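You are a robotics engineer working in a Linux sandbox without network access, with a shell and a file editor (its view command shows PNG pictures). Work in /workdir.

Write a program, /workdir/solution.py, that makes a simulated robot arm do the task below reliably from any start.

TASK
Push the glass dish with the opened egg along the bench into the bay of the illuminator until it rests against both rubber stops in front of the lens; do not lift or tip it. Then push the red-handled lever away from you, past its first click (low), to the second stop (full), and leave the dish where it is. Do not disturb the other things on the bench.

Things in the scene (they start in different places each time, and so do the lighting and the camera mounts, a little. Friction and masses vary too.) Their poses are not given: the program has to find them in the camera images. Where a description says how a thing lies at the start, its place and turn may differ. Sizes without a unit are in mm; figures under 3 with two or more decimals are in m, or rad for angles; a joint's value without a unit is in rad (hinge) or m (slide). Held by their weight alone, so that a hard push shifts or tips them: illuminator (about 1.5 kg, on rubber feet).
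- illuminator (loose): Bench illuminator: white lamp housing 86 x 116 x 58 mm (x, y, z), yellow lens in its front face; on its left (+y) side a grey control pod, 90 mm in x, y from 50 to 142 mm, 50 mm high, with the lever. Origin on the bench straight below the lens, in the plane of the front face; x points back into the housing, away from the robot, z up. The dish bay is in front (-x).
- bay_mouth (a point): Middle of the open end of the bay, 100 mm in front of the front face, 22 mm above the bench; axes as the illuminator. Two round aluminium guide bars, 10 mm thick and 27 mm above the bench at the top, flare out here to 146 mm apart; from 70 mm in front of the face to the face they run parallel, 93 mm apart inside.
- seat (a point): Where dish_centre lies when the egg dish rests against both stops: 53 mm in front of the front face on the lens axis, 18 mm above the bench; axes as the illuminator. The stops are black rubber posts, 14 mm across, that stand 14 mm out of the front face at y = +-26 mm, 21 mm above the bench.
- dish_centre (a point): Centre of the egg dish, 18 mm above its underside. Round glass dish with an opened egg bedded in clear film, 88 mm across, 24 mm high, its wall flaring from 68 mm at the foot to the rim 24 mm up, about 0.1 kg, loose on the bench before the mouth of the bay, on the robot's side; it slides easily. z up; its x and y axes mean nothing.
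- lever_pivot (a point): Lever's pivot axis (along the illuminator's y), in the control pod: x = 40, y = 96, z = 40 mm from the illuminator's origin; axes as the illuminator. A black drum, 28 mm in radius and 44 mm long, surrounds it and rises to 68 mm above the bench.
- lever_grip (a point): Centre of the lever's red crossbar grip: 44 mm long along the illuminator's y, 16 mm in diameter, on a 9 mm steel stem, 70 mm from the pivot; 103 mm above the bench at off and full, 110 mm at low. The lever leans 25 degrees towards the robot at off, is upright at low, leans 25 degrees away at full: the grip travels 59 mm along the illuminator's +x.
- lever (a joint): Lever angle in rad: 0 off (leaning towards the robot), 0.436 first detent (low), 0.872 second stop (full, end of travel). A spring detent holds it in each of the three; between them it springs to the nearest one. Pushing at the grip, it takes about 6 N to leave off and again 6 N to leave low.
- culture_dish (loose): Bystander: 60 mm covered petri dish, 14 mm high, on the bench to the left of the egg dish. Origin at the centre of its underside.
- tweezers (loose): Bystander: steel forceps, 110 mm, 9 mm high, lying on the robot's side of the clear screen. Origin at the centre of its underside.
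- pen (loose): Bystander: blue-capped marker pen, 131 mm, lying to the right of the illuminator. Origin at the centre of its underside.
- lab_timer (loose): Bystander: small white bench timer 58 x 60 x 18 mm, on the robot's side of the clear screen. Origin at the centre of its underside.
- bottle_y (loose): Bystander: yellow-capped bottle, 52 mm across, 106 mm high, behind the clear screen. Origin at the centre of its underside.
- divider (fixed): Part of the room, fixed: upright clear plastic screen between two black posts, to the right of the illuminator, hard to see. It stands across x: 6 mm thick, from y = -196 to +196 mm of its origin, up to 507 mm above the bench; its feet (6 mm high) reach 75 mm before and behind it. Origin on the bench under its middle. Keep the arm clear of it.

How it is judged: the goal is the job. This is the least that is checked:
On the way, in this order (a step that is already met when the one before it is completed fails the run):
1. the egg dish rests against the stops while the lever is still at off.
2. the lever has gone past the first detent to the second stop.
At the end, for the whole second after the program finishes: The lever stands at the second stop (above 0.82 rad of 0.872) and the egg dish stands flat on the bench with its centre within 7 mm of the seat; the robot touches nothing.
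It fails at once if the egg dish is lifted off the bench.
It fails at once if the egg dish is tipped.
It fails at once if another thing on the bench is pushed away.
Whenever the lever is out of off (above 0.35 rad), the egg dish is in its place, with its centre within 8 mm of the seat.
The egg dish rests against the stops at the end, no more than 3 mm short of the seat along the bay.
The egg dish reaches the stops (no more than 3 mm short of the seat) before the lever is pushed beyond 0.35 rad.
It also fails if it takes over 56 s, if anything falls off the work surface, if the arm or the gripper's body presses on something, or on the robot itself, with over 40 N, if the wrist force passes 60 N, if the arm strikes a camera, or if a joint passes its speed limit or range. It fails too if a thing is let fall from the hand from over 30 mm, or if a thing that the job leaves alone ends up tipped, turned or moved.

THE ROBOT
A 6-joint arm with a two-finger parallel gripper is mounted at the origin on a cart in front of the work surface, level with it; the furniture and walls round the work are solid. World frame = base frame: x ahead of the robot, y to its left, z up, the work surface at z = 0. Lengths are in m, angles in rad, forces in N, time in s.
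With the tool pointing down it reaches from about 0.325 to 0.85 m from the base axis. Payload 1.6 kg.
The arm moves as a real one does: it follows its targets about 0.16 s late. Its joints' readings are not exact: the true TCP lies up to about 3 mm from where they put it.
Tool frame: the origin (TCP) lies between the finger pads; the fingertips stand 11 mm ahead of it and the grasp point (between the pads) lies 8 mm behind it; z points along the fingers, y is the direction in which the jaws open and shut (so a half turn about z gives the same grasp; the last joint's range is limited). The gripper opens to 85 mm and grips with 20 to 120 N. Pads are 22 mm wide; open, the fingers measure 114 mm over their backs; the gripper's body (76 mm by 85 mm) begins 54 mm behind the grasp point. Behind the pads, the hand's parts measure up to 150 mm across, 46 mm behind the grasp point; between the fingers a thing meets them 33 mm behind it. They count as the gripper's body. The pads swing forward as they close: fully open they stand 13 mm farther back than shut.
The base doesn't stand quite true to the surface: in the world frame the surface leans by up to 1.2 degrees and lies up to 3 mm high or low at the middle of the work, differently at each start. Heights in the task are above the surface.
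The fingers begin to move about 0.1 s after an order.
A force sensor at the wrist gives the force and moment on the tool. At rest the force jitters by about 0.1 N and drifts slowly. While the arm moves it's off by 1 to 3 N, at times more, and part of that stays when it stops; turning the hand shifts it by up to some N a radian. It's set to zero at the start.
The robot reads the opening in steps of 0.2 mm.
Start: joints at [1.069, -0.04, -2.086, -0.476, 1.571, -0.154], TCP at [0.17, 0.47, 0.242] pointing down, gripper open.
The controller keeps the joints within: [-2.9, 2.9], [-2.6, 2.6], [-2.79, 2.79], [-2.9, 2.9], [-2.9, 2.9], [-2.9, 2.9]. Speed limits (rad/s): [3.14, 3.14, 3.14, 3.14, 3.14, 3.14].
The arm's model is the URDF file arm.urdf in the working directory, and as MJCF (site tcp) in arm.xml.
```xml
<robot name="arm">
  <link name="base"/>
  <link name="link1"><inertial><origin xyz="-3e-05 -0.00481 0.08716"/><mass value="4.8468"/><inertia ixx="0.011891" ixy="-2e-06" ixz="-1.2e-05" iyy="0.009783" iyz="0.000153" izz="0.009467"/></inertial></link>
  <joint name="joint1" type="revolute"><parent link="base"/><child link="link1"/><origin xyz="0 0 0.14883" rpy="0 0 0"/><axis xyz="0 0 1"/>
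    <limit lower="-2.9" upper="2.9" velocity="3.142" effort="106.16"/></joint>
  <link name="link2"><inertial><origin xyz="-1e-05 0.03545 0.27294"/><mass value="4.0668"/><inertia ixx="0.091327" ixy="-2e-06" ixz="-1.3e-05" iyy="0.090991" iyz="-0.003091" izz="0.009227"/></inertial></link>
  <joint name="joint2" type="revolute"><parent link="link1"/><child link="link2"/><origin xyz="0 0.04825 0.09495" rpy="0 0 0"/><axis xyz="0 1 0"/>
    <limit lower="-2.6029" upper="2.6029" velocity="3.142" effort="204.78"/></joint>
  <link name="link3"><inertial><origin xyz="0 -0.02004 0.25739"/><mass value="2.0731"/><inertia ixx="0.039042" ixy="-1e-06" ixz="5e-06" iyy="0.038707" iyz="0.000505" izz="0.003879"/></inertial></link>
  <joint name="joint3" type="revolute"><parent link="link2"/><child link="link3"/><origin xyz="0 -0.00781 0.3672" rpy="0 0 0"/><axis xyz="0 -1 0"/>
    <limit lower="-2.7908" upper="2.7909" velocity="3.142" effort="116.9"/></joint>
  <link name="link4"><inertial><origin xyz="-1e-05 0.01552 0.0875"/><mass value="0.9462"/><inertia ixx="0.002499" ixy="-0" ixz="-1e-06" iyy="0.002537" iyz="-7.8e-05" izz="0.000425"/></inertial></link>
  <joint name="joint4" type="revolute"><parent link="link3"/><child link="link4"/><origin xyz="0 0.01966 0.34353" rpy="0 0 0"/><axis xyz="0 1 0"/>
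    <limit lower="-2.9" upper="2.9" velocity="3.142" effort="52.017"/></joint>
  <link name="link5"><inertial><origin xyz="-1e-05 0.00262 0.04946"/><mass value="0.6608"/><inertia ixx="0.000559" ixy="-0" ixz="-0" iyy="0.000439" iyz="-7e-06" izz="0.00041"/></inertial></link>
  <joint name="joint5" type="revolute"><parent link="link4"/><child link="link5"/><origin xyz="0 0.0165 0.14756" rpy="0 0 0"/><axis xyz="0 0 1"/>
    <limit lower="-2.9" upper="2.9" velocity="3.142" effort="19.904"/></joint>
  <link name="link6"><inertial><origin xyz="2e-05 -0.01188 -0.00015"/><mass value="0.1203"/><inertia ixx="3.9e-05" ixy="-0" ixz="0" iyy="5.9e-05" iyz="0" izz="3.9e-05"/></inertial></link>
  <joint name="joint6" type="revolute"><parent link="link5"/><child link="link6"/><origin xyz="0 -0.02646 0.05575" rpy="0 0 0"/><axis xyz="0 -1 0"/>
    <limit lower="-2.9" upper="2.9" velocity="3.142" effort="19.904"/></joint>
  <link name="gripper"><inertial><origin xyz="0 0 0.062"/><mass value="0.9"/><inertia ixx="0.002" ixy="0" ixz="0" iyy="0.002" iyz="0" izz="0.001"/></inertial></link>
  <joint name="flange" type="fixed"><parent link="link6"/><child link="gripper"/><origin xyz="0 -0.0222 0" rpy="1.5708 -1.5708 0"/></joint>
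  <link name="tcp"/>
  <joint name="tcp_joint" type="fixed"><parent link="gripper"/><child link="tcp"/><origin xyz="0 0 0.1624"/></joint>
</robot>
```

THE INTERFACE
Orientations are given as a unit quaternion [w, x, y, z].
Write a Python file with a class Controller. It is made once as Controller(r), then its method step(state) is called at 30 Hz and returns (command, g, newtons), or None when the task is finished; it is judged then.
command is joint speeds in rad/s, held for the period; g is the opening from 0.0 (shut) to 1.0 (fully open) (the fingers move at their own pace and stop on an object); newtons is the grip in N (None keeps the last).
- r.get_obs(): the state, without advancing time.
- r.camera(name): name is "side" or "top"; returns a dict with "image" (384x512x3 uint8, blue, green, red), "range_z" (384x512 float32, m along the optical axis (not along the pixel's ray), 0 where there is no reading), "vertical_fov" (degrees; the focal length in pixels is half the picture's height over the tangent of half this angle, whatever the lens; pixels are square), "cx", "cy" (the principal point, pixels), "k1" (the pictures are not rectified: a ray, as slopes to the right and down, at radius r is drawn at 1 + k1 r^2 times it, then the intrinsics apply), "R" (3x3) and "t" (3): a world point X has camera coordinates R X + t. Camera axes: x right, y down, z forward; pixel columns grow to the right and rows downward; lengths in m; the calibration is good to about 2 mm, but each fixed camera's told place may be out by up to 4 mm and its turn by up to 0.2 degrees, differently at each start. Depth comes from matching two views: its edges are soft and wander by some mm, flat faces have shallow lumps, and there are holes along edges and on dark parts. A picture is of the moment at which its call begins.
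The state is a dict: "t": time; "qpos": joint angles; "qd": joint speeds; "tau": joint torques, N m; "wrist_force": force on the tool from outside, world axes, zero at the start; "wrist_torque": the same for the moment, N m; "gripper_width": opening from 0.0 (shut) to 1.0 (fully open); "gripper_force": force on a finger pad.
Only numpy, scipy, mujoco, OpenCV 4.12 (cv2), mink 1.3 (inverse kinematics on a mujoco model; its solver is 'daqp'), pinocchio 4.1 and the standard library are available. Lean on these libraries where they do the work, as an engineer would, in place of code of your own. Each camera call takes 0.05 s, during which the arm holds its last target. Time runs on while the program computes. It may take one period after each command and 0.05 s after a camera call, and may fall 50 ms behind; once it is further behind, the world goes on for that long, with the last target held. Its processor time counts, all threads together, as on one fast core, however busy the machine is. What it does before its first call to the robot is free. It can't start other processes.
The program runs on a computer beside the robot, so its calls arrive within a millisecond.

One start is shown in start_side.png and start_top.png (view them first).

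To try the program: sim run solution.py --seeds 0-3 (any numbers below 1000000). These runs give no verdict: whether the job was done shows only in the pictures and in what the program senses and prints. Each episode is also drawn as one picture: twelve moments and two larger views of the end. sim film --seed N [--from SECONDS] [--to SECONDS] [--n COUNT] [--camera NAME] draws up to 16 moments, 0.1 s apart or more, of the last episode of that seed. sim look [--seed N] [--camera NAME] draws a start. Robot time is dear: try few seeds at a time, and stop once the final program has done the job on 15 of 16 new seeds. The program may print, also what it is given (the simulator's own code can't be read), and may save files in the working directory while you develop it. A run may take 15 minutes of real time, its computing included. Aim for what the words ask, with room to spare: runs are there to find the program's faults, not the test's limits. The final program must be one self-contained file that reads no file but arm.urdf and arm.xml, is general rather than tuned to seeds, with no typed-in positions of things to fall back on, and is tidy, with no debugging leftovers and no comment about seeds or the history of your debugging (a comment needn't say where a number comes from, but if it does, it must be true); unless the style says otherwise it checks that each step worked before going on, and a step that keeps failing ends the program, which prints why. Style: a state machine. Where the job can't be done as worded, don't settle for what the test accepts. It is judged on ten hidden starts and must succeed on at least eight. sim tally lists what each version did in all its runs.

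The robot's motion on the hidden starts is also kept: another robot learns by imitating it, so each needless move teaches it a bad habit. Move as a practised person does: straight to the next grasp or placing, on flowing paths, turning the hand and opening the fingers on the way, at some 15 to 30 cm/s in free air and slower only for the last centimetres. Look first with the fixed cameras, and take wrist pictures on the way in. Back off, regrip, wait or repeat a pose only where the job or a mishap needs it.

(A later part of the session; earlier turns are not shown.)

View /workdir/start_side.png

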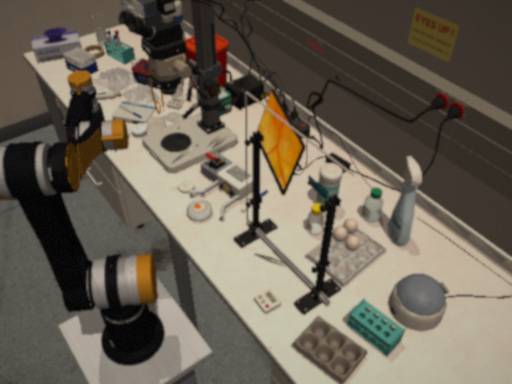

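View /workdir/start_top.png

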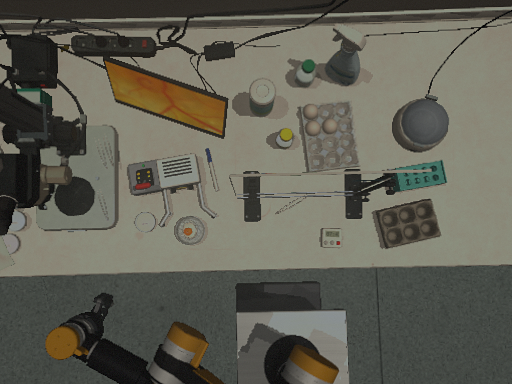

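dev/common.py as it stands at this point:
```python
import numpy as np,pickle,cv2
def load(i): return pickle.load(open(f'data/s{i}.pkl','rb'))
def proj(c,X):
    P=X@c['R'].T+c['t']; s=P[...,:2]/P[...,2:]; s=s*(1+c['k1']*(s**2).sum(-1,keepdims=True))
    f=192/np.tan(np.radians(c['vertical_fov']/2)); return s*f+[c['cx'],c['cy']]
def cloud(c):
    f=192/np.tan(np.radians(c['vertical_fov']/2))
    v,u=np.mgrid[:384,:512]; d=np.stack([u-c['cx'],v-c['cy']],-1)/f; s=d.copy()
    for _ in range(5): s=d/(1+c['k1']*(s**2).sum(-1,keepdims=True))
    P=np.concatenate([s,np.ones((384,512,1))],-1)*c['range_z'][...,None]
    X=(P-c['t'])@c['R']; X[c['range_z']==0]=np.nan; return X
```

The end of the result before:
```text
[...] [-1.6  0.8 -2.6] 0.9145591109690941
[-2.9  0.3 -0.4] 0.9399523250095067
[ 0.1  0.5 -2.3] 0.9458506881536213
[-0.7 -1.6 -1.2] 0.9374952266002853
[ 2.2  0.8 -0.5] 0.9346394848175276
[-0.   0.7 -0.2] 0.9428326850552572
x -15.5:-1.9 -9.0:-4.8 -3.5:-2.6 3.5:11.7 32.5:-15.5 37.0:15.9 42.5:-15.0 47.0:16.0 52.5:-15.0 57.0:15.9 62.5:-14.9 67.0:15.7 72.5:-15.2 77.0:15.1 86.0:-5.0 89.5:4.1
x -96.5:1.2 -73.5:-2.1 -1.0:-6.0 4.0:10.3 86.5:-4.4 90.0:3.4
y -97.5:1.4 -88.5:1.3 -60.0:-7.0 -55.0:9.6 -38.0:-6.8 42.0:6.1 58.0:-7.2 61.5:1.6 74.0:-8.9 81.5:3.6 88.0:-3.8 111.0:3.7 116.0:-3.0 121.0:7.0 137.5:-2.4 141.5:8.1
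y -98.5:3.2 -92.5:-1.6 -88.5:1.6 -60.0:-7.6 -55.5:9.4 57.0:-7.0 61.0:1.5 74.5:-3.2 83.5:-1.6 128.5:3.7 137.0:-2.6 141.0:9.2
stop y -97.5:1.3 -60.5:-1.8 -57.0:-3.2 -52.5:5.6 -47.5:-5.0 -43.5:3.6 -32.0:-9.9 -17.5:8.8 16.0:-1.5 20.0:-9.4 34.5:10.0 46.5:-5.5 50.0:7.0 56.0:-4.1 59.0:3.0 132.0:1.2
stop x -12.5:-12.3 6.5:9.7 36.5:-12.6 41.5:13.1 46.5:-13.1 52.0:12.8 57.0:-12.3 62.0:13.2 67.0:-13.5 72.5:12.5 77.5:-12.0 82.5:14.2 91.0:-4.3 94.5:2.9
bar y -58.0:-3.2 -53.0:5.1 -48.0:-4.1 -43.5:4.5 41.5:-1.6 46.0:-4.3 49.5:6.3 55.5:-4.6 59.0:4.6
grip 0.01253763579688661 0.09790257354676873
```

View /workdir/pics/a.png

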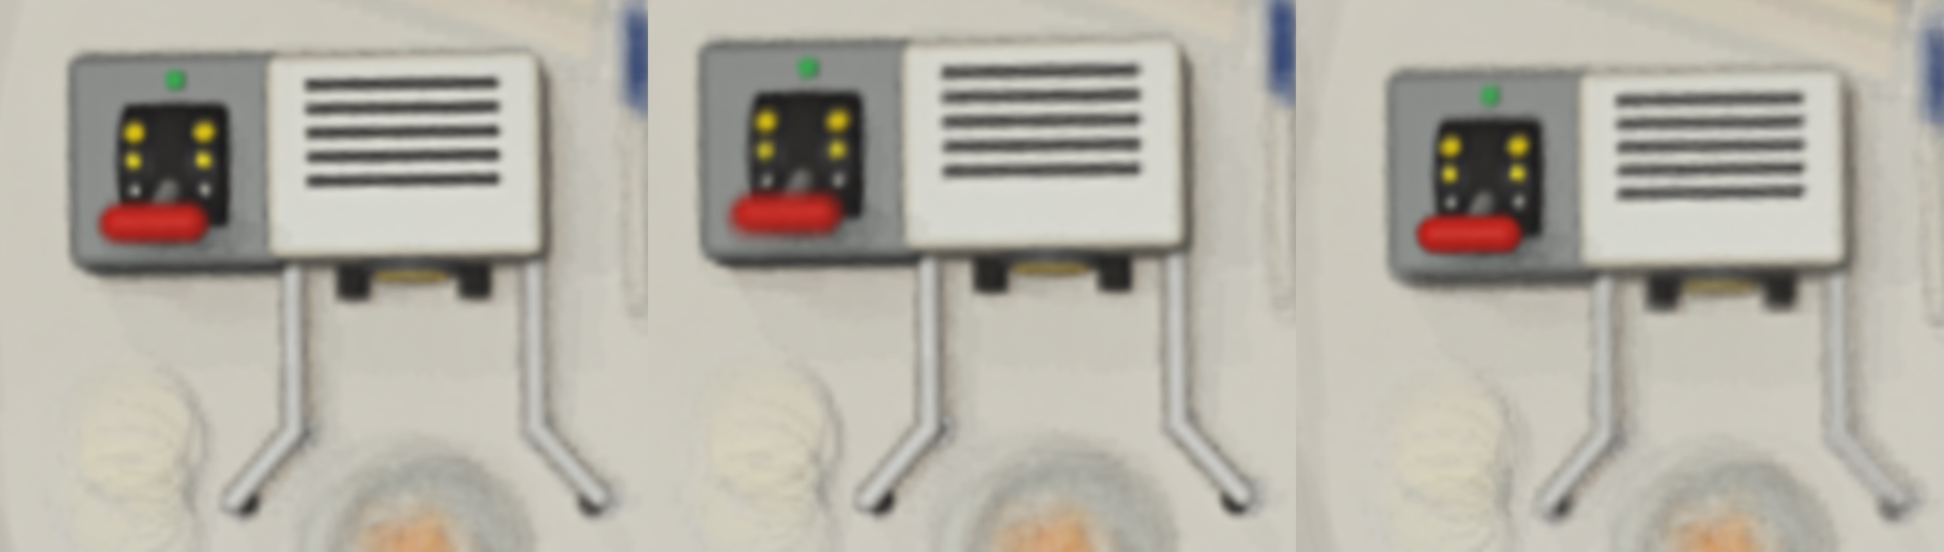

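```bash
cd /workdir; cat > dev/v6.py <<'E'
from common import *
from scipy.optimize import least_squares
from scipy.ndimage import gaussian_filter1d as gf
np.set_printoptions(precision=1,suppress=True,linewidth=200)
rs=np.arange(.026,.056,.0005); th=np.arange(72)*np.pi/36; U=np.c_[np.cos(th),np.sin(th)]
L=[];prof=[];res=[]
for i in range(16):
    d=load(i); c=d['top']; XX=cloud(c); X=XX.reshape(-1,3); X=X[(X[:,0]>.3)&(X[:,0]<.8)&(X[:,1]>-.2)&(X[:,1]<.55)&(abs(X[:,2])<.03)]
    A=np.c_[X[:,0]-.5,X[:,1]-.3,np.ones(len(X))]; k=np.ones(len(X),bool)
    for t in(.015,.01,.007,.006,.006): p=np.linalg.lstsq(A[k],X[k,2],rcond=None)[0]; k=abs(A@p-X[:,2])<t
    pl=lambda X:p[0]*(X[...,0]-.5)+p[1]*(X[...,1]-.3)+p[2]
    def samp(im,xy,z): return cv2.remap(im,proj(c,np.concatenate([xy,(pl(xy)+z)[...,None]],-1)).astype('f4'),None,cv2.INTER_LINEAR)
    X=XX;h=X[...,2]-pl(X); hsv=cv2.cvtColor(c['image'],cv2.COLOR_BGR2HSV)
    yolk=(hsv[...,0]>4)&(hsv[...,0]<25)&(hsv[...,1]>130)&(h>.01)&(h<.05)&(X[...,1]>.2)&(X[...,0]<.49)
    y=np.median(X[yolk],0)[:2]; g=np.arange(-.06,.06,.001); G=y+np.stack(np.meshgrid(g,g,indexing='ij'),-1)
    im=c['image'].astype('f4'); s=samp(im,G,.034); w=s[...,2]-s[...,0]; w=(w>.5*(w.max()+np.median(w[50:70,50:70].min(1))))*(np.linalg.norm(G-y,axis=-1)<.018); yc=(G*w[...,None]).sum((0,1))/w.sum()
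    ds=[]
    for n in('top','top2'):
        X=cloud(d[n]); h=cv2.medianBlur(np.nan_to_num(X[...,2]-pl(X)).astype('f4'),3)
        m=(samp(h,G,.024)>.014).astype('u1'); m=cv2.morphologyEx(m,cv2.MORPH_OPEN,cv2.getStructuringElement(2,(31,31)))
        ds.append(G[m>0].mean(0))
    gray=im.mean(2); out=[]
    for mode in range(3):
        ce=np.mean(ds,0)
        for it in range(3):
            P=samp(gray,ce+U[:,None]*rs[None,:,None],.024); P=gf(P,1,axis=0,mode='wrap')
            if mode==0: S=-gf(P,3,axis=1,order=1); lo,hi=.034,.043
            if mode==1: S=gf(P,3,axis=1,order=2); lo,hi=.037,.045
            if mode==2: S=gf(P,2,axis=1,order=1); lo,hi=.039,.048
            S[:,(rs<lo)|(rs>hi)]=-1e3; r=rs[S.argmax(1)]
            f=least_squares(lambda v:U@v[:2]+v[2]-r*1e3,[0,0,np.median(r)*1e3],loss='soft_l1',f_scale=.5); ce=ce+f.x[:2]/1e3
        out.append((ce,f.x[2],np.median(abs(f.fun))))
        if mode==1: L.append(np.clip(P*1.4,0,255).astype('u1')); prof.append(P.mean(0))
    m=out[1][0]; res.append([np.linalg.norm(e-yc)*1e3 for e in ds+[o[0] for o in out]])
    print(i,*[(e-m)*1e3 for e in ds+[o[0] for o in out]],np.array([o[1] for o in out]),np.array([o[2] for o in out]),np.array(res[-1]))
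print(np.mean(res,0),np.std(res,0).round(2).tolist()); print(np.mean(prof,0))
cv2.imwrite('pics/a.png',cv2.resize(np.vstack([np.hstack(L[:8]),np.hstack(L[8:])]),None,fx=4,fy=4))
E
python3 dev/v6.py
```

```text
0 [-0.7  3.9] [1. 3.] [-0.5  2.7] [0. 0.] [ 0.2 -0. ] [36.8 42.7 44.8] [0.8 0.8 0.8] [6.7 5.7 7.1 8.6 8.6]
1 [-0.8  2.4] [0.8 1. ] [ 0.7 -0.3] [0. 0.] [-1.1  0.9] [35.9 40.  43.3] [0.4 0.6 0.7] [8.8 6.9 6.8 7.6 8.8]
2 [3.  0.6] [3.5 1.6] [-0.  -0.7] [0. 0.] [0.  0.1] [35.7 39.2 41.5] [0.6 0.6 0.6] [8.4 8.8 5.9 5.7 5.7]
3 [0.1 3. ] [0.3 2.2] [-0.6  1.1] [0. 0.] [-0.1 -0.1] [35.8 40.7 42.9] [0.3 0.9 0.5] [8.2 8.1 7.  7.3 7.3]
4 [ 0.1 -0.4] [0.1 0.5] [-0.   0.9] [0. 0.] [-0.5 -1. ] [35.9 39.7 43. ] [0.5 0.6 0.5] [6.4 6.3 6.5 6.4 7. ]
5 [0.8 1.6] [-0.2  3.8] [ 0.3 -0.4] [0. 0.] [1.2 0.9] [35.8 39.5 42.6] [0.4 0.5 0.4] [ 8.3 10.1  6.4  6.6  7.9]
6 [1.9 2.9] [2.1 2.2] [-0.2  0.2] [0. 0.] [-2.5 -0.9] [36.1 39.7 43.7] [0.6 0.7 0.7] [3.6 3.7 6.7 6.6 9.2]
7 [-1.1  0.8] [0.9 0.3] [-0.8 -0.3] [0. 0.] [ 0.  -0.1] [35.8 39.9 42.3] [0.5 0.1 0.3] [5.3 7.2 6.3 6.6 6.8]
8 [ 0.2 -0. ] [-1.4  0.7] [0.2 1.3] [0. 0.] [ 0.6 -1.7] [35.8 40.2 43.8] [0.7 0.5 0.7] [5.8 6.9 7.1 5.8 4. ]
9 [0.9 2.4] [0.9 3. ] [-0.3  0.3] [0. 0.] [-3.9 -1.9] [35.9 39.4 44.6] [0.8 0.6 0.6] [ 4.2  4.   6.4  6.3 10.6]
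10 [ 0.2 -0.4] [0.5 1.8] [-0.8 -0.5] [0. 0.] [0.9 1.2] [35.6 39.7 42.9] [0.5 0.4 0.6] [5.2 3.  5.6 4.9 3.5]
11 [ 3.6 -0.8] [ 4.  -1.1] [1.8 1.5] [0. 0.] [-0. -0.] [36.1 39.2 41.4] [1.4 0.3 0.4] [9.6 9.9 8.5 6.2 6.2]
12 [ 2.  -0.5] [0.4 0.9] [-0.1 -0.6] [0. 0.] [-0.2 -0. ] [36.  40.2 42.5] [0.5 0.3 0.4] [8.4 6.8 6.4 6.4 6.2]
13 [1.8 0.4] [3.6 1.9] [-0.4  0.1] [0. 0.] [ 0.5 -0.3] [35.6 40.2 42.7] [0.5 0.7 0.7] [ 8.5 10.6  6.3  6.7  7.2]
14 [-6.   0.9] [-4.9  0.8] [-3.6 -0.9] [0. 0.] [-0.2  0.1] [35.6 41.8 43.9] [0.7 0.7 0.5] [9.6 8.8 6.6 6.3 6.4]
15 [-1.1  1.6] [-1.2  0.5] [-0.2  0.2] [0. 0.] [-0.3  1. ] [36.4 39.8 42.7] [0.7 0.3 0.4] [7.5 7.3 6.3 6.  6.6]
[7.2 7.1 6.6 6.5 7. ] [1.83, 2.19, 0.62, 0.81, 1.74]
[127.  127.5 128.  128.6 129.2 129.7 130.2 130.5 130.6 130.6 130.5 130.1 129.4 128.5 127.3 125.8 124.  121.9 119.5 116.9 114.2 111.3 108.5 105.9 103.6 101.8 100.6 100.1 100.6 102.1 104.7 108.2 112.3
 116.7 121.1 125.2 128.8 131.6 134.  135.8 137.1 138.  138.7 139.2 139.4 139.6 139.7 139.7 139.8 139.9 139.9 140.  140.  140.  140.  140.  139.9 139.9 139.9 139.8]
```

```bash
cd /workdir; cat > solution.py <<'E'
"""Slide the egg dish into the illuminator's bay, then push the lever to full.

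The top camera finds the bench, the illuminator and the dish; the orange cap on the
wrist ties that camera to the arm. The half-open fingers cradle the dish's rim and
push it until the wrist feels the stops; then they push the lever along its arc.

Unless named otherwise, positions are in the bay frame, the illuminator's own:
x into the housing, y to the left, z up from the bench. Units: m, rad, N, s.
"""
from collections import deque

import cv2
import mink
import mujoco
import numpy as np
from scipy.interpolate import BPoly
from scipy.ndimage import gaussian_filter1d
from scipy.optimize import least_squares
from scipy.spatial.transform import Rotation
from scipy.special import expit

cv2.setNumThreads(1)

DT = 1 / 30
X, Y, Z = np.eye(3)

# The things
DISH_RADIUS, RIM_HEIGHT = 0.044, 0.024
RING_RADIUS = 0.0358              # where the film darkens towards the rim, seen from above
SEAT_X, MOUTH_X = -0.053, -0.100
HOUSING_TOP = 0.058
VENT_X = 0.043 + 0.010 * np.arange(-2, 3)       # dark slots in the housing's top
VENT_HALF_WIDTH, VENT_HALF_LENGTH = 0.0021, 0.040
PIVOT = np.array([0.040, 0.096, 0.040])
LEVER_LENGTH, GRIP_RADIUS = 0.070, 0.008
LOW, FULL = 0.436, 0.872
SCREEN_OVERHANG = 0.046           # of the clear screen beyond its post

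# The robot
MAX_GAP, PAD_HALF_WIDTH, TIP_AHEAD = 0.085, 0.011, 0.010
CAP_ABOVE_TCP, CAP_RADIUS = 0.262, 0.030        # orange cap on the axis of joint 6
WRIST_ABOVE_TCP = 0.211
MOTOR_OVERHANG, MOTOR_RADIUS = 0.110, 0.040     # joint 4's housing, to the right of link 4
MAX_JOINT_SPEED = 2.0

# The job
DISH_GAP, LEVER_GAP = 0.040, 0.018
CRADLE = PAD_HALF_WIDTH + np.sqrt(DISH_RADIUS ** 2 - (DISH_GAP / 2) ** 2)   # TCP to dish centre
PUSH_Z = 0.012 + TIP_AHEAD
FREE_SPEED, PUSH_SPEED, TOUCH_SPEED, CREEP_SPEED = 0.27, 0.06, 0.04, 0.008
ACCELERATION = 0.5
STOP_FORCE, JAM_FORCE, LEVER_FORCE, BUMP_FORCE = 2.5, 6.0, 16.0, 15.0
SCREEN_CLEARANCE = 0.045
MAX_TRIES = 3


class Failure(Exception):
    """A step cannot be done; the message says why."""


class NotSeen(Failure):
    """A picture does not show what was looked for."""


# ---------------------------------------------------------------- geometry

class Frame:
    """A right-handed frame given by its origin and axes in the world."""

    def __init__(self, origin, axes):
        self.origin, self.axes = np.asarray(origin, float), axes

    def to_world(self, points):
        return points @ self.axes.T + self.origin

    def from_world(self, points):
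        return (points - self.origin) @ self.axes

    def moved(self, x, y, yaw=0.0):
        turn = Rotation.from_rotvec(yaw * Z).as_matrix()
        return Frame(self.to_world(np.array([x, y, 0.0])), self.axes @ turn)


WORLD = Frame(np.zeros(3), np.eye(3))


def grip_centre(angle):
    lean = np.asarray(angle)[..., None] - LOW
    return PIVOT + LEVER_LENGTH * (np.sin(lean) * X + np.cos(lean) * Z)


def smoothstep(u):
    u = np.clip(u, 0.0, 1.0)
    return u * u * (3 - 2 * u)


# ---------------------------------------------------------------- vision

class Picture:
    """One colour and depth picture from the top camera."""

    def __init__(self, shot):
        self.image, self.depth = shot["image"], shot["range_z"]
        self.R, self.k1 = shot["R"], shot["k1"]
        self.position = -self.R.T @ shot["t"]
        self.centre = np.array([shot["cx"], shot["cy"]])
        self.focal = len(self.image) / 2 / np.tan(np.radians(shot["vertical_fov"]) / 2)
        self.grey = cv2.cvtColor(self.image, cv2.COLOR_BGR2GRAY).astype(np.float32)
        self.hue, self.saturation, self.value = cv2.split(
            cv2.cvtColor(self.image, cv2.COLOR_BGR2HSV))

    def project(self, points):
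        local = (points - self.position) @ self.R.T
        slope = local[..., :2] / local[..., 2:]
        slope = slope * (1 + self.k1 * (slope ** 2).sum(-1, keepdims=True))
        return self.centre + self.focal * slope

    def sample(self, layer, points):
        """Values of an image layer at a two-dimensional array of world points."""
        return cv2.remap(layer, self.project(points).astype(np.float32), None, cv2.INTER_LINEAR)

    def rays(self, mask):
        rows, columns = np.nonzero(mask)
        drawn = (np.c_[columns, rows] - self.centre) / self.focal
        slope = drawn
        for _ in range(3):
            slope = drawn / (1 + self.k1 * (slope ** 2).sum(1, keepdims=True))
        return np.c_[slope, np.ones(len(slope))] @ self.R

    def points(self, mask, frame):
        """Measured points of the masked pixels; those without depth are left out."""
        mask = mask & (self.depth > 0)
        return frame.from_world(self.position + self.rays(mask) * self.depth[mask][:, None])

    def on_level(self, mask, frame, height):
        """Where the masked pixels' rays meet a level of the frame."""
        eye, rays = frame.from_world(self.position), self.rays(mask) @ frame.axes
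        return eye + rays * ((height - eye[2]) / rays[:, 2:])

    def heights(self, frame):
        """Image of heights in the frame, with small holes filled."""
        seen = self.depth > 0
        heights = np.full(self.depth.shape, -1.0, np.float32)
        heights[seen] = self.points(seen, frame)[:, 2]
        return cv2.medianBlur(heights, 3)

    def red(self):
        return ((self.hue < 6) | (self.hue > 170)) & (self.saturation > 110) & (self.value > 45)

    def orange(self):
        return (self.hue >= 5) & (self.hue < 26) & (self.saturation > 130) & (self.value > 60)


def blobs(mask, smallest, largest):
    """The connected parts of a mask whose pixel counts lie in a range."""
    count, labels, stats, _ = cv2.connectedComponentsWithStats(mask.astype(np.uint8))
    return (labels == i for i in range(1, count)
            if smallest <= stats[i, cv2.CC_STAT_AREA] <= largest)


def ring_edges(picture, layer, frame, centre, radius, reach):
    """Fit a circle to the steepest outward fall of a layer near a guessed circle.

    Returns the centre and the share of the circumference that supports it.
    """
    angles = np.linspace(0, 2 * np.pi, 72, endpoint=False)
    spokes = np.cos(angles)[:, None] * X + np.sin(angles)[:, None] * Y
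    radii = radius + np.arange(-0.014, 0.014, 0.0004)
    for window in (reach, 0.004, 0.003):
        fan = picture.sample(layer, frame.to_world(centre + spokes[:, None] * radii[:, None]))
        fall = -gaussian_filter1d(gaussian_filter1d(fan, 1, axis=0, mode="wrap"), 3.5, order=1)
        fall[:, abs(radii - radius) > window] = -np.inf
        found = radii[fall.argmax(1)] - radius
        fit = least_squares(lambda v: spokes[:, :2] @ v - found, np.zeros(2),
                            jac=lambda v: spokes[:, :2].copy(), loss="cauchy", f_scale=0.001)
        centre = centre + np.r_[fit.x, 0.0]
    return centre, np.mean(abs(fit.fun) < 0.0015)


def find_bench(picture):
    """A frame lying in the bench's surface."""
    sparse = np.zeros(picture.depth.shape, bool)
    sparse[::3, ::3] = True
    points = picture.points(sparse, WORLD)
    distance = np.hypot(points[:, 0], points[:, 1])
    points = points[(abs(points[:, 2]) < 0.03) & (distance > 0.3) & (distance < 0.85)]
    if len(points) < 500:
        raise NotSeen("the bench is not in view")
    design, near = np.c_[points[:, :2], np.ones(len(points))], slice(None)
    for tolerance in (0.015, 0.010, 0.007, 0.006, 0.006):
        plane = np.linalg.lstsq(design[near], points[near, 2], rcond=None)[0]
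        near = abs(design @ plane - points[:, 2]) < tolerance
    return Frame(plane[2] * Z, Rotation.from_rotvec([plane[1], -plane[0], 0]).as_matrix())


def fit_vents(picture, guess):
    """Refine the bay frame on the housing's vents. Returns it and the match, 0 to 1."""
    corners = np.array([[x, y, HOUSING_TOP] for x, y in
                        ((0.012, -0.050), (0.080, -0.050), (0.080, 0.050), (0.012, 0.050))])
    mask = np.zeros(picture.grey.shape, np.uint8)
    cv2.fillConvexPoly(mask, picture.project(guess.to_world(corners)).round().astype(np.int32), 1)
    points, grey = picture.on_level(mask, guess, HOUSING_TOP), picture.grey[mask > 0]
    grey = (grey - grey.mean()) / (grey.std() + 1e-6)

    def mismatch(pose):
        x, y, _ = WORLD.moved(*pose).from_world(points).T
        across = abs(x[:, None] - VENT_X).min(1)
        dark = (expit((VENT_HALF_WIDTH - across) / 0.0007)
                * expit((VENT_HALF_LENGTH - abs(y)) / 0.0008))
        return grey + (dark - dark.mean()) / (dark.std() + 1e-6)

    starts = [(x, 0.0, yaw) for x in np.arange(-0.010, 0.011, 0.002)
              for yaw in np.arange(-0.09, 0.10, 0.03)]
    start = min(starts, key=lambda pose: np.sum(mismatch(pose) ** 2))
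    fit = least_squares(mismatch, start, x_scale=[0.001, 0.001, 0.02], loss="soft_l1")
    return guess.moved(*fit.x), 1 - np.mean(fit.fun ** 2) / 2


def find_illuminator(picture, bench, heights):
    """The bay frame, from a box of the right size that has the vents."""
    for blob in blobs((heights > 0.040) & (heights < 0.125), 1500, 3500):
        outline = picture.on_level(blob & (heights < 0.075), bench, HOUSING_TOP)[:, :2]
        if len(outline) < 1000:
            continue
        middle, sides, turn = cv2.minAreaRect(outline.astype(np.float32))
        if abs(max(sides) - 0.200) > 0.025 or abs(min(sides) - 0.090) > 0.020:
            continue
        yaw = np.radians((turn + 45) % 90 - 45)
        bay, match = fit_vents(picture, bench.moved(*middle, yaw).moved(-0.042, -0.042))
        if match > 0.7:
            return bay
    raise NotSeen("the illuminator is not in view")


def find_dish(picture, bay):
    """The dish's centre at the height of its rim; the yolk leads to it."""
    for blob in blobs(picture.orange(), 20, 120):
        yolk = picture.on_level(blob, bay, RIM_HEIGHT + 0.010).mean(0)
        if not (-0.25 < yolk[0] < -0.03 and abs(yolk[1]) < 0.10):
            continue
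        # The yolk lies a little off the centre, to any side.
        angles = np.linspace(0, 2 * np.pi, 24, endpoint=False)
        around = np.cos(angles)[:, None] * X + np.sin(angles)[:, None] * Y
        guesses = np.r_[yolk[:2], RIM_HEIGHT] + 0.0065 * around
        inner, outer = (picture.sample(picture.grey, bay.to_world(guesses[:, None] + r * around))
                        for r in (RING_RADIUS - 0.003, RING_RADIUS + 0.003))
        guess = guesses[np.tanh((inner - outer) / 15).sum(1).argmax()]
        centre, support = ring_edges(picture, picture.grey, bay, guess, RING_RADIUS, 0.004)
        if support > 0.35:
            return centre
    raise NotSeen("the egg dish is not in view")


def find_lever(picture, bay):
    """The lever's angle, from where its red grip is seen."""
    angles = np.linspace(-0.15, FULL + 0.15, 235)
    arc = picture.project(bay.to_world(grip_centre(angles)))
    for blob in blobs(picture.red(), 45, 200):
        miss = np.linalg.norm(arc - np.argwhere(blob).mean(0)[::-1], axis=1)
        if miss.min() < 2.5:
            return angles[miss.argmin()]
    raise NotSeen("the lever's grip is not in view")


def find_screen_edge(picture, bay, heights):
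    """World x, y of the clear screen's near edge, from its post."""
    tall = picture.points((heights > 0.20) & (heights < 0.55) & (picture.value < 70), WORLD)
    local = bay.from_world(tall)
    tall = tall[(local[:, 1] < -0.08) & (abs(tall[:, 0] - bay.origin[0]) < 0.15)]
    if len(tall) < 10:
        raise NotSeen("the screen's post is not in view")
    post = tall[tall[:, 1] > np.percentile(tall[:, 1], 97) - 0.04]
    return np.median(post[:, :2], axis=0) + [0.0, SCREEN_OVERHANG]


def find_arm_shift(picture, hand):
    """What to add to a place seen by the camera to have it in the arm's own readings."""
    cap = -CAP_ABOVE_TCP * Z
    orange = picture.orange()
    for blob in blobs(orange, 400, 1500):
        inside = cv2.distanceTransform(blob.astype(np.uint8), cv2.DIST_L2, 5)
        guess = picture.on_level(inside > inside.max() - 1, hand, cap[2]).mean(0)
        if np.linalg.norm(guess - cap) < 0.015:
            colour = cv2.subtract(picture.image[..., 2], picture.image[..., 0]).astype(np.float32)
            seen, support = ring_edges(picture, colour, hand, guess, CAP_RADIUS, 0.004)
            if support > 0.5:
                return hand.axes @ (cap - seen)
    raise NotSeen("the wrist's cap is not in view")


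# ---------------------------------------------------------------- motion

class Arm:
    """Kinematics, and the joint target that the speed commands add up to."""

    def __init__(self, joints):
        self.model = mujoco.MjModel.from_xml_path("arm.xml")
        self.data = mujoco.MjData(self.model)
        self.configuration = mink.Configuration(self.model)
        self.task = mink.FrameTask("tcp", "site", position_cost=1.0, orientation_cost=0.3)
        self.limits = [mink.ConfigurationLimit(self.model)]
        self.target = np.array(joints, float)

    def hand(self, joints):
        self.data.qpos[:] = joints
        mujoco.mj_kinematics(self.model, self.data)
        site = self.data.site("tcp")
        return Frame(site.xpos.copy(), site.xmat.reshape(3, 3).copy())

    def motor_end(self, joints):
        """World position of the free end of joint 4's housing."""
        self.hand(joints)
        link = self.data.body("link4")
        return link.xpos - MOTOR_OVERHANG * link.xmat.reshape(3, 3)[:, 1]

    def solve(self, hand, iterations=3):
        self.configuration.update(self.target)
        self.task.set_target(mink.SE3.from_rotation_and_translation(
            mink.SO3.from_matrix(hand.axes), hand.origin))
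        for _ in range(iterations):
            speed = mink.solve_ik(self.configuration, [self.task], 1.0, "daqp",
                                  damping=1e-6, limits=self.limits)
            self.configuration.integrate_inplace(speed, 1.0)
        joints = self.configuration.q.copy()
        if np.linalg.norm(self.hand(joints).origin - hand.origin) > 0.003:
            raise Failure("the hand's path leaves the arm's reach")
        return joints

    def command(self, hand):
        """Joint speeds that bring the target to a hand pose in one period."""
        speed = (self.solve(hand) - self.target) / DT
        speed /= max(1.0, abs(speed).max() / MAX_JOINT_SPEED)
        self.target += speed * DT
        return speed


def bezier(*controls):
    return BPoly(np.array(controls)[:, None], [0, 1])(np.linspace(0, 1, 120))


def timed(path, top, first=0.0, last=0.0):
    """One point of a path for each period, with limits on speed and acceleration.

    The last step is a full one if the path ends in motion, so that the next can follow on.
    """
    length = np.r_[0.0, np.cumsum(np.linalg.norm(np.diff(path, axis=0), axis=1))]
    along = np.linspace(0, length[-1], 200)
    step = along[1]
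    points = np.column_stack([np.interp(along, length, column) for column in path.T])
    bend = np.linalg.norm(np.gradient(np.gradient(points, step, axis=0), step, axis=0), axis=1)
    limit = np.minimum(top, np.sqrt(1.5 * ACCELERATION / (bend + 1e-6))) ** 2
    limit[0], limit[-1] = first ** 2, last ** 2
    speed = np.sqrt((limit + 2 * ACCELERATION * abs(along[:, None] - along)).min(1))
    time = np.r_[0.0, np.cumsum(2 * step / (speed[1:] + speed[:-1]))]
    ticks = np.linspace(0, time[-1], max(1, round(time[-1] / DT)) + 1)[1:]
    return np.column_stack([np.interp(ticks, time, column) for column in points.T])


# ---------------------------------------------------------------- the job

class Controller:
    """State machine. A state is a generator: it yields one command for each period
    and returns the next state.

    look -> reach_dish -> push_dish -> seat_dish -> reach_lever -> push_lever -> withdraw
    A dish that is not seated, or a lever that is not at full, is tried again.
    """

    def __init__(self, robot):
        self.robot = robot
        self.state = robot.get_obs()
        self.arm = Arm(self.state["qpos"])
        self.forces = deque(maxlen=12)      # the latest wrist forces, world axes
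        self.gap = MAX_GAP
        self.bay = self.dish = self.screen_edge = None
        self.lever = 0.0
        self.shift = np.zeros(3)            # camera to arm, as last measured, world axes
        self.applied_shift = np.zeros(3)    # follows the shift gently
        self.point = self.attitude = None   # the hand's target in the bay frame
        self.speed = 0.0
        self.tries = {}
        self.machine = self.run()

    def step(self, state):
        self.state = state
        self.forces.append(np.array(state["wrist_force"]))
        speeds = next(self.machine, None)
        return None if speeds is None else (speeds, self.gap / MAX_GAP, 20.0)

    def run(self):
        state = self.look
        try:
            while state is not None:
                state = yield from state()
            print("Done: the dish is at the stops and the lever at full.")
        except Failure as reason:
            print(f"Stopped in {state.__name__}: {reason}.")

    def retry(self, job, reason):
        self.tries[job] = self.tries.get(job, 1) + 1
        if self.tries[job] > MAX_TRIES:
            raise Failure(f"{reason}, after {MAX_TRIES} tries")
        print(f"Trying again: {reason}.")

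    # -- sensing

    def see(self, read):
        """What a function reads from a new picture; taken again if it shows nothing."""
        for _ in range(MAX_TRIES):
            self.state = self.robot.get_obs()
            try:
                return read(Picture(self.robot.camera("top")))
            except NotSeen as reason:
                missing = reason
        raise missing

    def sight_hand(self, picture):
        """Renew the shift; the old one stays if the cap is not seen."""
        try:
            self.shift = find_arm_shift(picture, self.arm.hand(self.state["qpos"]))
        except NotSeen as reason:
            print(f"Note: {reason}.")

    def force_level(self):
        """The sensor's present offset, taken while the hand is free."""
        return np.median(self.forces, axis=0)

    def force(self, level):
        return (self.forces[-1] - level) @ self.bay.axes

    def hand_now(self):
        """Where the TCP is, as against its target."""
        return self.bay.from_world(self.arm.hand(self.state["qpos"]).origin - self.applied_shift)

    # -- moving

    @staticmethod
    def upright(lean=0.0):
        """Fingers down and jaws across the bay, the wrist leaning to the left."""
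        return Rotation.from_rotvec((np.pi - lean) * X)

    def hand_at(self, point, attitude):
        return Frame(self.bay.to_world(point) + self.applied_shift,
                     self.bay.axes @ attitude.as_matrix())

    def aim(self, point):
        self.speed = np.linalg.norm(point - self.point) / DT
        self.point = point
        self.applied_shift += 0.2 * (self.shift - self.applied_shift)
        return self.arm.command(self.hand_at(point, self.attitude))

    def follow(self, path, top, last=0.0, attitude=None, limit=BUMP_FORCE):
        """Follow a path, turning the hand on the way. False if a force cuts it short."""
        points, level = timed(path, top, self.speed, last), self.force_level()
        start = self.attitude
        turn = np.zeros(3) if attitude is None else (attitude * start.inv()).as_rotvec()
        for i, point in enumerate(points, 1):
            if np.linalg.norm(self.force(level)) > limit:
                yield from self.give_way()
                return False
            self.attitude = Rotation.from_rotvec(turn * smoothstep(i / len(points) / 0.85)) * start
            yield self.aim(point)
        self.speed = last
        return True

    def travel(self, path, top, last=0.0, attitude=None):
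        """Follow a path through free air."""
        if not (yield from self.follow(path, top, last, attitude)):
            raise Failure("the hand met something on its way")

    def give_way(self):
        """Draw the target back to where the lagging hand is, so that it presses no harder."""
        for point in np.linspace(self.point, self.hand_now(), 3)[1:]:
            yield self.aim(point)
        self.speed = 0.0

    def settle(self):
        """Let the hand catch up with its target."""
        for _ in range(15):
            if np.linalg.norm(self.hand_now() - self.point) < 0.004:
                break
            yield self.aim(self.point)

    # -- planning

    def dish_path(self):
        """The TCP's path that brings the dish onto the axis and close to the stops."""
        start = np.r_[self.dish[:2], PUSH_Z]
        end = np.array([SEAT_X - 0.004, 0.0, PUSH_Z])
        start[0] = min(start[0], end[0] - 0.004)
        run = end[0] - start[0]
        path = bezier(start, start + 0.08 * run * X, end - 0.62 * run * X,
                      end - 0.45 * run * X, end - 0.25 * run * X, end)
        return path - CRADLE * X

    @staticmethod
    def lever_point(angle):
        """The TCP's place when the fingers touch the grip at a lever angle.

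        The fingers sink a little against the grip, so that their friction holds the
        illuminator down.
        """
        angle = np.asarray(angle)
        x = grip_centre(angle)[..., 0] - GRIP_RADIUS - PAD_HALF_WIDTH
        z = 0.090 + TIP_AHEAD - 0.007 * np.clip(angle / LOW - 0.8, 0, None) ** 2 / 1.44
        return np.stack([x, np.full_like(x, PIVOT[1]), z], axis=-1)

    def lever_attitude(self):
        """Lean the hand as far as it takes to keep joint 4's housing clear of the screen."""
        joints = self.arm.solve(self.hand_at(self.lever_point(FULL), self.upright()), 10)
        room = np.linalg.norm(self.arm.motor_end(joints)[:2] - self.screen_edge)
        lack = SCREEN_CLEARANCE + MOTOR_RADIUS / 2 - room
        return self.upright(np.clip(lack / WRIST_ABOVE_TCP, 0.0, 0.25))

    # -- states

    def look(self):
        def survey(picture):
            bench = find_bench(picture)
            heights = picture.heights(bench)
            self.bay = find_illuminator(picture, bench, heights)
            self.dish = find_dish(picture, self.bay)
            self.lever = find_lever(picture, self.bay)
            self.screen_edge = find_screen_edge(picture, self.bay, heights)
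            self.sight_hand(picture)

        self.see(survey)
        if self.lever > LOW / 2:
            raise Failure("the lever is not at off")
        hand = self.arm.hand(self.arm.target)
        self.applied_shift = self.shift.copy()
        self.point = self.bay.from_world(hand.origin - self.shift)
        self.attitude = Rotation.from_matrix(self.bay.axes.T @ hand.axes)
        yield np.zeros(6)
        return self.reach_dish

    def reach_dish(self):
        """Swing down behind the dish, narrowing the fingers on the way."""
        self.gap = DISH_GAP
        end = self.dish_path()[0] - 0.010 * X
        span = np.linalg.norm(end - self.point)
        behind = end - min(0.045, 0.5 * span + 0.015) * X
        path = bezier(self.point, behind + 0.2 * span * Z, behind, end)
        yield from self.travel(path, FREE_SPEED, TOUCH_SPEED, self.upright())
        self.see(self.sight_hand)
        return self.push_dish

    def push_dish(self):
        path = np.vstack([self.point, self.dish_path()])
        if (yield from self.follow(path, PUSH_SPEED, CREEP_SPEED, limit=JAM_FORCE)):
            return self.seat_dish
        self.retry("dish", "the dish stuck on its way")
        return self.clear_dish

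    def seat_dish(self):
        """Creep on until the wrist feels the stops."""
        level = self.force_level()
        while self.point[0] + CRADLE < SEAT_X + 0.010:
            if self.force(level)[0] < -STOP_FORCE:
                self.speed = 0.0
                return self.reach_lever
            yield self.aim(self.point + CREEP_SPEED * DT * X)
        self.retry("dish", "the stops were not felt")
        return self.clear_dish

    def clear_dish(self):
        """Draw back until the camera sees the dish, and find it and the bay anew."""
        path = bezier(self.point, self.point - 0.025 * X, self.point - 0.050 * X + 0.030 * Z)
        self.speed = 0.0
        yield from self.travel(path, FREE_SPEED)
        yield from self.settle()
        self.see(self.sight_bay)
        return self.reach_dish

    def sight_bay(self, picture):
        """Renew the places of the illuminator and the dish."""
        bay, match = fit_vents(picture, self.bay)
        if match > 0.7:
            self.point = bay.from_world(self.bay.to_world(self.point))
            self.attitude = Rotation.from_matrix(bay.axes.T @ self.bay.axes) * self.attitude
            self.bay = bay
        self.dish = find_dish(picture, self.bay)

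    def dish_seated(self):
        return self.dish[0] > SEAT_X - 0.003 and abs(self.dish[1]) < 0.005

    def reach_lever(self):
        """Back off the dish and swing up to the lever; see that the dish has stayed."""
        self.gap = DISH_GAP
        start, end = self.point, self.lever_point(self.lever) - 0.012 * X
        off = start - 0.005 * X
        path = np.vstack([start, bezier(off, off - 0.012 * X, np.r_[off[:2], end[2]] - 0.005 * X,
                                        end - 0.045 * X, end)])
        self.gap = LEVER_GAP
        yield from self.travel(path, FREE_SPEED, TOUCH_SPEED, self.lever_attitude())
        self.see(self.sight_bay)
        if self.dish_seated():
            return self.push_lever
        self.retry("dish", "the dish is not at the stops")
        return self.return_to_dish

    def return_to_dish(self):
        self.speed = 0.0
        above = self.dish_path()[0] - 0.050 * X + 0.045 * Z
        yield from self.travel(bezier(self.point, np.r_[above[0], self.point[1:]], above),
                               FREE_SPEED)
        return self.reach_dish

    def push_lever(self):
        """Push through both clicks, ending just short of the hard stop."""
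        path = np.vstack([self.point, self.lever_point(np.linspace(self.lever, FULL - 0.04, 60))])
        yield from self.follow(path, PUSH_SPEED, limit=LEVER_FORCE)
        return self.withdraw

    def withdraw(self):
        """Draw the hand back out of the camera's way and check the result."""
        end = self.lever_point(0.0) - 0.030 * X + 0.020 * Z
        yield from self.travel(bezier(self.point, self.point - 0.030 * X, end), FREE_SPEED)
        yield from self.settle()

        def inspect(picture):
            self.sight_bay(picture)
            self.lever = find_lever(picture, self.bay)

        self.see(inspect)
        if not self.dish_seated():
            raise Failure("the dish has left the stops")
        if self.lever > FULL - 0.1:
            return None
        self.retry("lever", "the lever is not at full")
        end = self.lever_point(self.lever) - 0.012 * X
        yield from self.travel(bezier(self.point, end - 0.012 * X, end), FREE_SPEED, TOUCH_SPEED)
        return self.push_lever
E
cat > dev/off.py <<'E'
import sys,time; sys.path.insert(0,'.')
from common import load
from solution import *
import solution as S
np.set_printoptions(precision=1,suppress=True,linewidth=200)
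sh=[]
for i in range(16):
    d=load(i); t=time.process_time(); p=Picture(d['top']); b=find_bench(p); h=p.heights(b); bay=find_illuminator(p,b,h); t1=time.process_time()
    _,m=fit_vents(p,bay); t2=time.process_time(); dish=find_dish(p,bay); t3=time.process_time(); lv=find_lever(p,bay); e=find_screen_edge(p,bay,h)
    a=Arm(d['st']['qpos']); hand=a.hand(a.target); t4=time.process_time()
    s=find_arm_shift(p,hand);t5=time.process_time(); sh.append(s)
    cz=p.points(p.orange(),hand); cz=cz[np.hypot(cz[:,0],cz[:,1])<.02]
    p2=Picture(d['top2']); bay2=find_illuminator(p2,b,p2.heights(b))
    g=p.on_level(p.red(),bay,.1034); g=g[np.linalg.norm(g-grip_centre(0),axis=1)<.035].mean(0)-grip_centre(0)
    print(i,bay.origin*1e3,'%.1f'%np.degrees(np.arctan2(bay.axes[1,0],bay.axes[0,0])),'m%.2f'%m,bay.from_world(bay2.origin)[:2]*1e3,'dish',dish[:2]*1e3,'lv%.3f'%lv,g[:2]*1e3,'scr',e*1e3,'sh',s[:2]*1e3,'cz%.1f'%(np.median(cz[:,2])*1e3),np.array([t1-t,t2-t1,t3-t2,t5-t4])*1e3)
print(np.mean(sh,0)*1e3,np.std(sh,0)*1e3)
E
OMP_NUM_THREADS=1 python3 dev/off.py
```

```text
Traceback (most recent call last):
  File "/workdir/dev/off.py", line 13, in <module>
    p2=Picture(d['top2']); bay2=find_illuminator(p2,b,p2.heights(b))
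                                ~~~~~~~~~~~~~~~~^^^^^^^^^^^^^^^^^^^^
  File "/workdir/solution.py", line 232, in find_illuminator
    raise NotSeen("the illuminator is not in view")
solution.NotSeen: the illuminator is not in view
```

```bash
cd /workdir; cat > dev/o2.py <<'E'
import sys,time; sys.path.insert(0,'.')
from common import load
from solution import *
for i in range(16):
  for n in('top','top2'):
    p=Picture(load(i)[n]); b=find_bench(p); heights=p.heights(b)
    for blob in blobs((heights > 0.040) & (heights < 0.125), 1000, 9500):
        outline = p.on_level(blob & (heights < 0.075), b, HOUSING_TOP)[:, :2]
        if len(outline)<500: continue
        middle, sides, turn = cv2.minAreaRect(outline.astype(np.float32))
        if .2<middle[1]<.45 and middle[0]<.7: print(i,blob.sum(),len(outline),np.round(sides,3),fit_vents(p, b.moved(*middle, np.radians((turn + 45) % 90 - 45)).moved(-0.042, -0.042))[1])
E
python3 dev/o2.py
```

```text
0 2050 1955 [0.198 0.093] 0.9675425421796735
0 2013 1926 [0.198 0.092] 0.6805558866982839
1 1995 1900 [0.089 0.194] 0.9670542996876192
1 2014 1932 [0.196 0.095] 0.9672756096411407
2 1881 1801 [0.191 0.088] 0.6647828826297142
2 1938 1859 [0.091 0.196] 0.6824777354190084
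3 1825 1732 [0.092 0.192] 0.9608551283503738
3 1887 1789 [0.092 0.192] 0.6722160734571423
4 1929 1802 [0.091 0.194] 0.6901032578189967
4 1974 1851 [0.093 0.191] 0.9736767207302768
5 1835 1739 [0.195 0.091] 0.6933336957403247
5 1733 1630 [0.195 0.086] 0.9778979106358832
6 1941 1840 [0.197 0.094] 0.9757814022508823
6 1884 1786 [0.197 0.096] 0.9749793072238947
7 2001 1912 [0.195 0.089] 0.6830884566528694
7 1928 1833 [0.194 0.085] 0.9655398955807544
8 1936 1848 [0.093 0.195] 0.696434233624772
8 1847 1762 [0.09  0.197] 0.6747855889243359
9 1858 1740 [0.194 0.088] 0.9708170332574525
9 1860 1778 [0.194 0.088] 0.6909397300941007
10 1923 1816 [0.195 0.091] 0.6591345102025423
10 1921 1802 [0.197 0.089] 0.9715850279943637
11 1878 1771 [0.088 0.195] 0.9653783175902338
11 1921 1825 [0.088 0.197] 0.6841170699423438
12 1837 1749 [0.196 0.088] 0.9763320452106278
12 1742 1679 [0.192 0.086] 0.9750664751443567
13 2024 1943 [0.196 0.093] 0.6874387800082988
13 1925 1837 [0.194 0.091] 0.6861841101061327
14 1996 1914 [0.094 0.198] 0.6811067922399359
14 1997 1897 [0.091 0.198] 0.6849528229580075
15 2005 1902 [0.197 0.088] 0.9777835292767364
15 1995 1908 [0.197 0.091] 0.6966908344417642
```

```bash
cd /workdir; cat > dev/o3.py <<'E'
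import sys,time; sys.path.insert(0,'.')
from common import load
import solution as S
from solution import *
ls=S.least_squares
def w(f,x0,**k):
    r=ls(f,x0,**k); print(np.array(x0),r.x,r.nfev,r.status,1-np.mean(f(x0)**2)/2,1-np.mean(r.fun**2)/2); return r
S.least_squares=w
for i in range(6):
    p=Picture(load(i)['top']); b=find_bench(p)
    try: find_illuminator(p,b,p.heights(b))
    except NotSeen: pass
E
python3 dev/o3.py
```

```text
[0.01 0.   0.  ] [ 0.01037227  0.00175287 -0.01097653] 7 2 0.9369992424891802 0.9675425421796735
[0.01 0.   0.06] [ 0.0116724  -0.00053011  0.05076758] 7 2 0.6528676273325364 0.9670542996876192
[0.002 0.    0.06 ] [0.00197114 0.00207603 0.06338944] 6 2 0.650260728615828 0.6647828826297142
[0.01 0.   0.03] [0.01051524 0.00092115 0.03937045] 7 2 0.9133261045111263 0.9608551283503738
[0.002 0.    0.03 ] [ 2.40164557e-03 -7.38470240e-05  2.22523783e-02] 6 2 0.6702545177609609 0.6901032578189967
[ 0.002  0.    -0.03 ] [ 0.00182993  0.0022405  -0.02426211] 6 2 0.6686360849017754 0.6933336957403247
```

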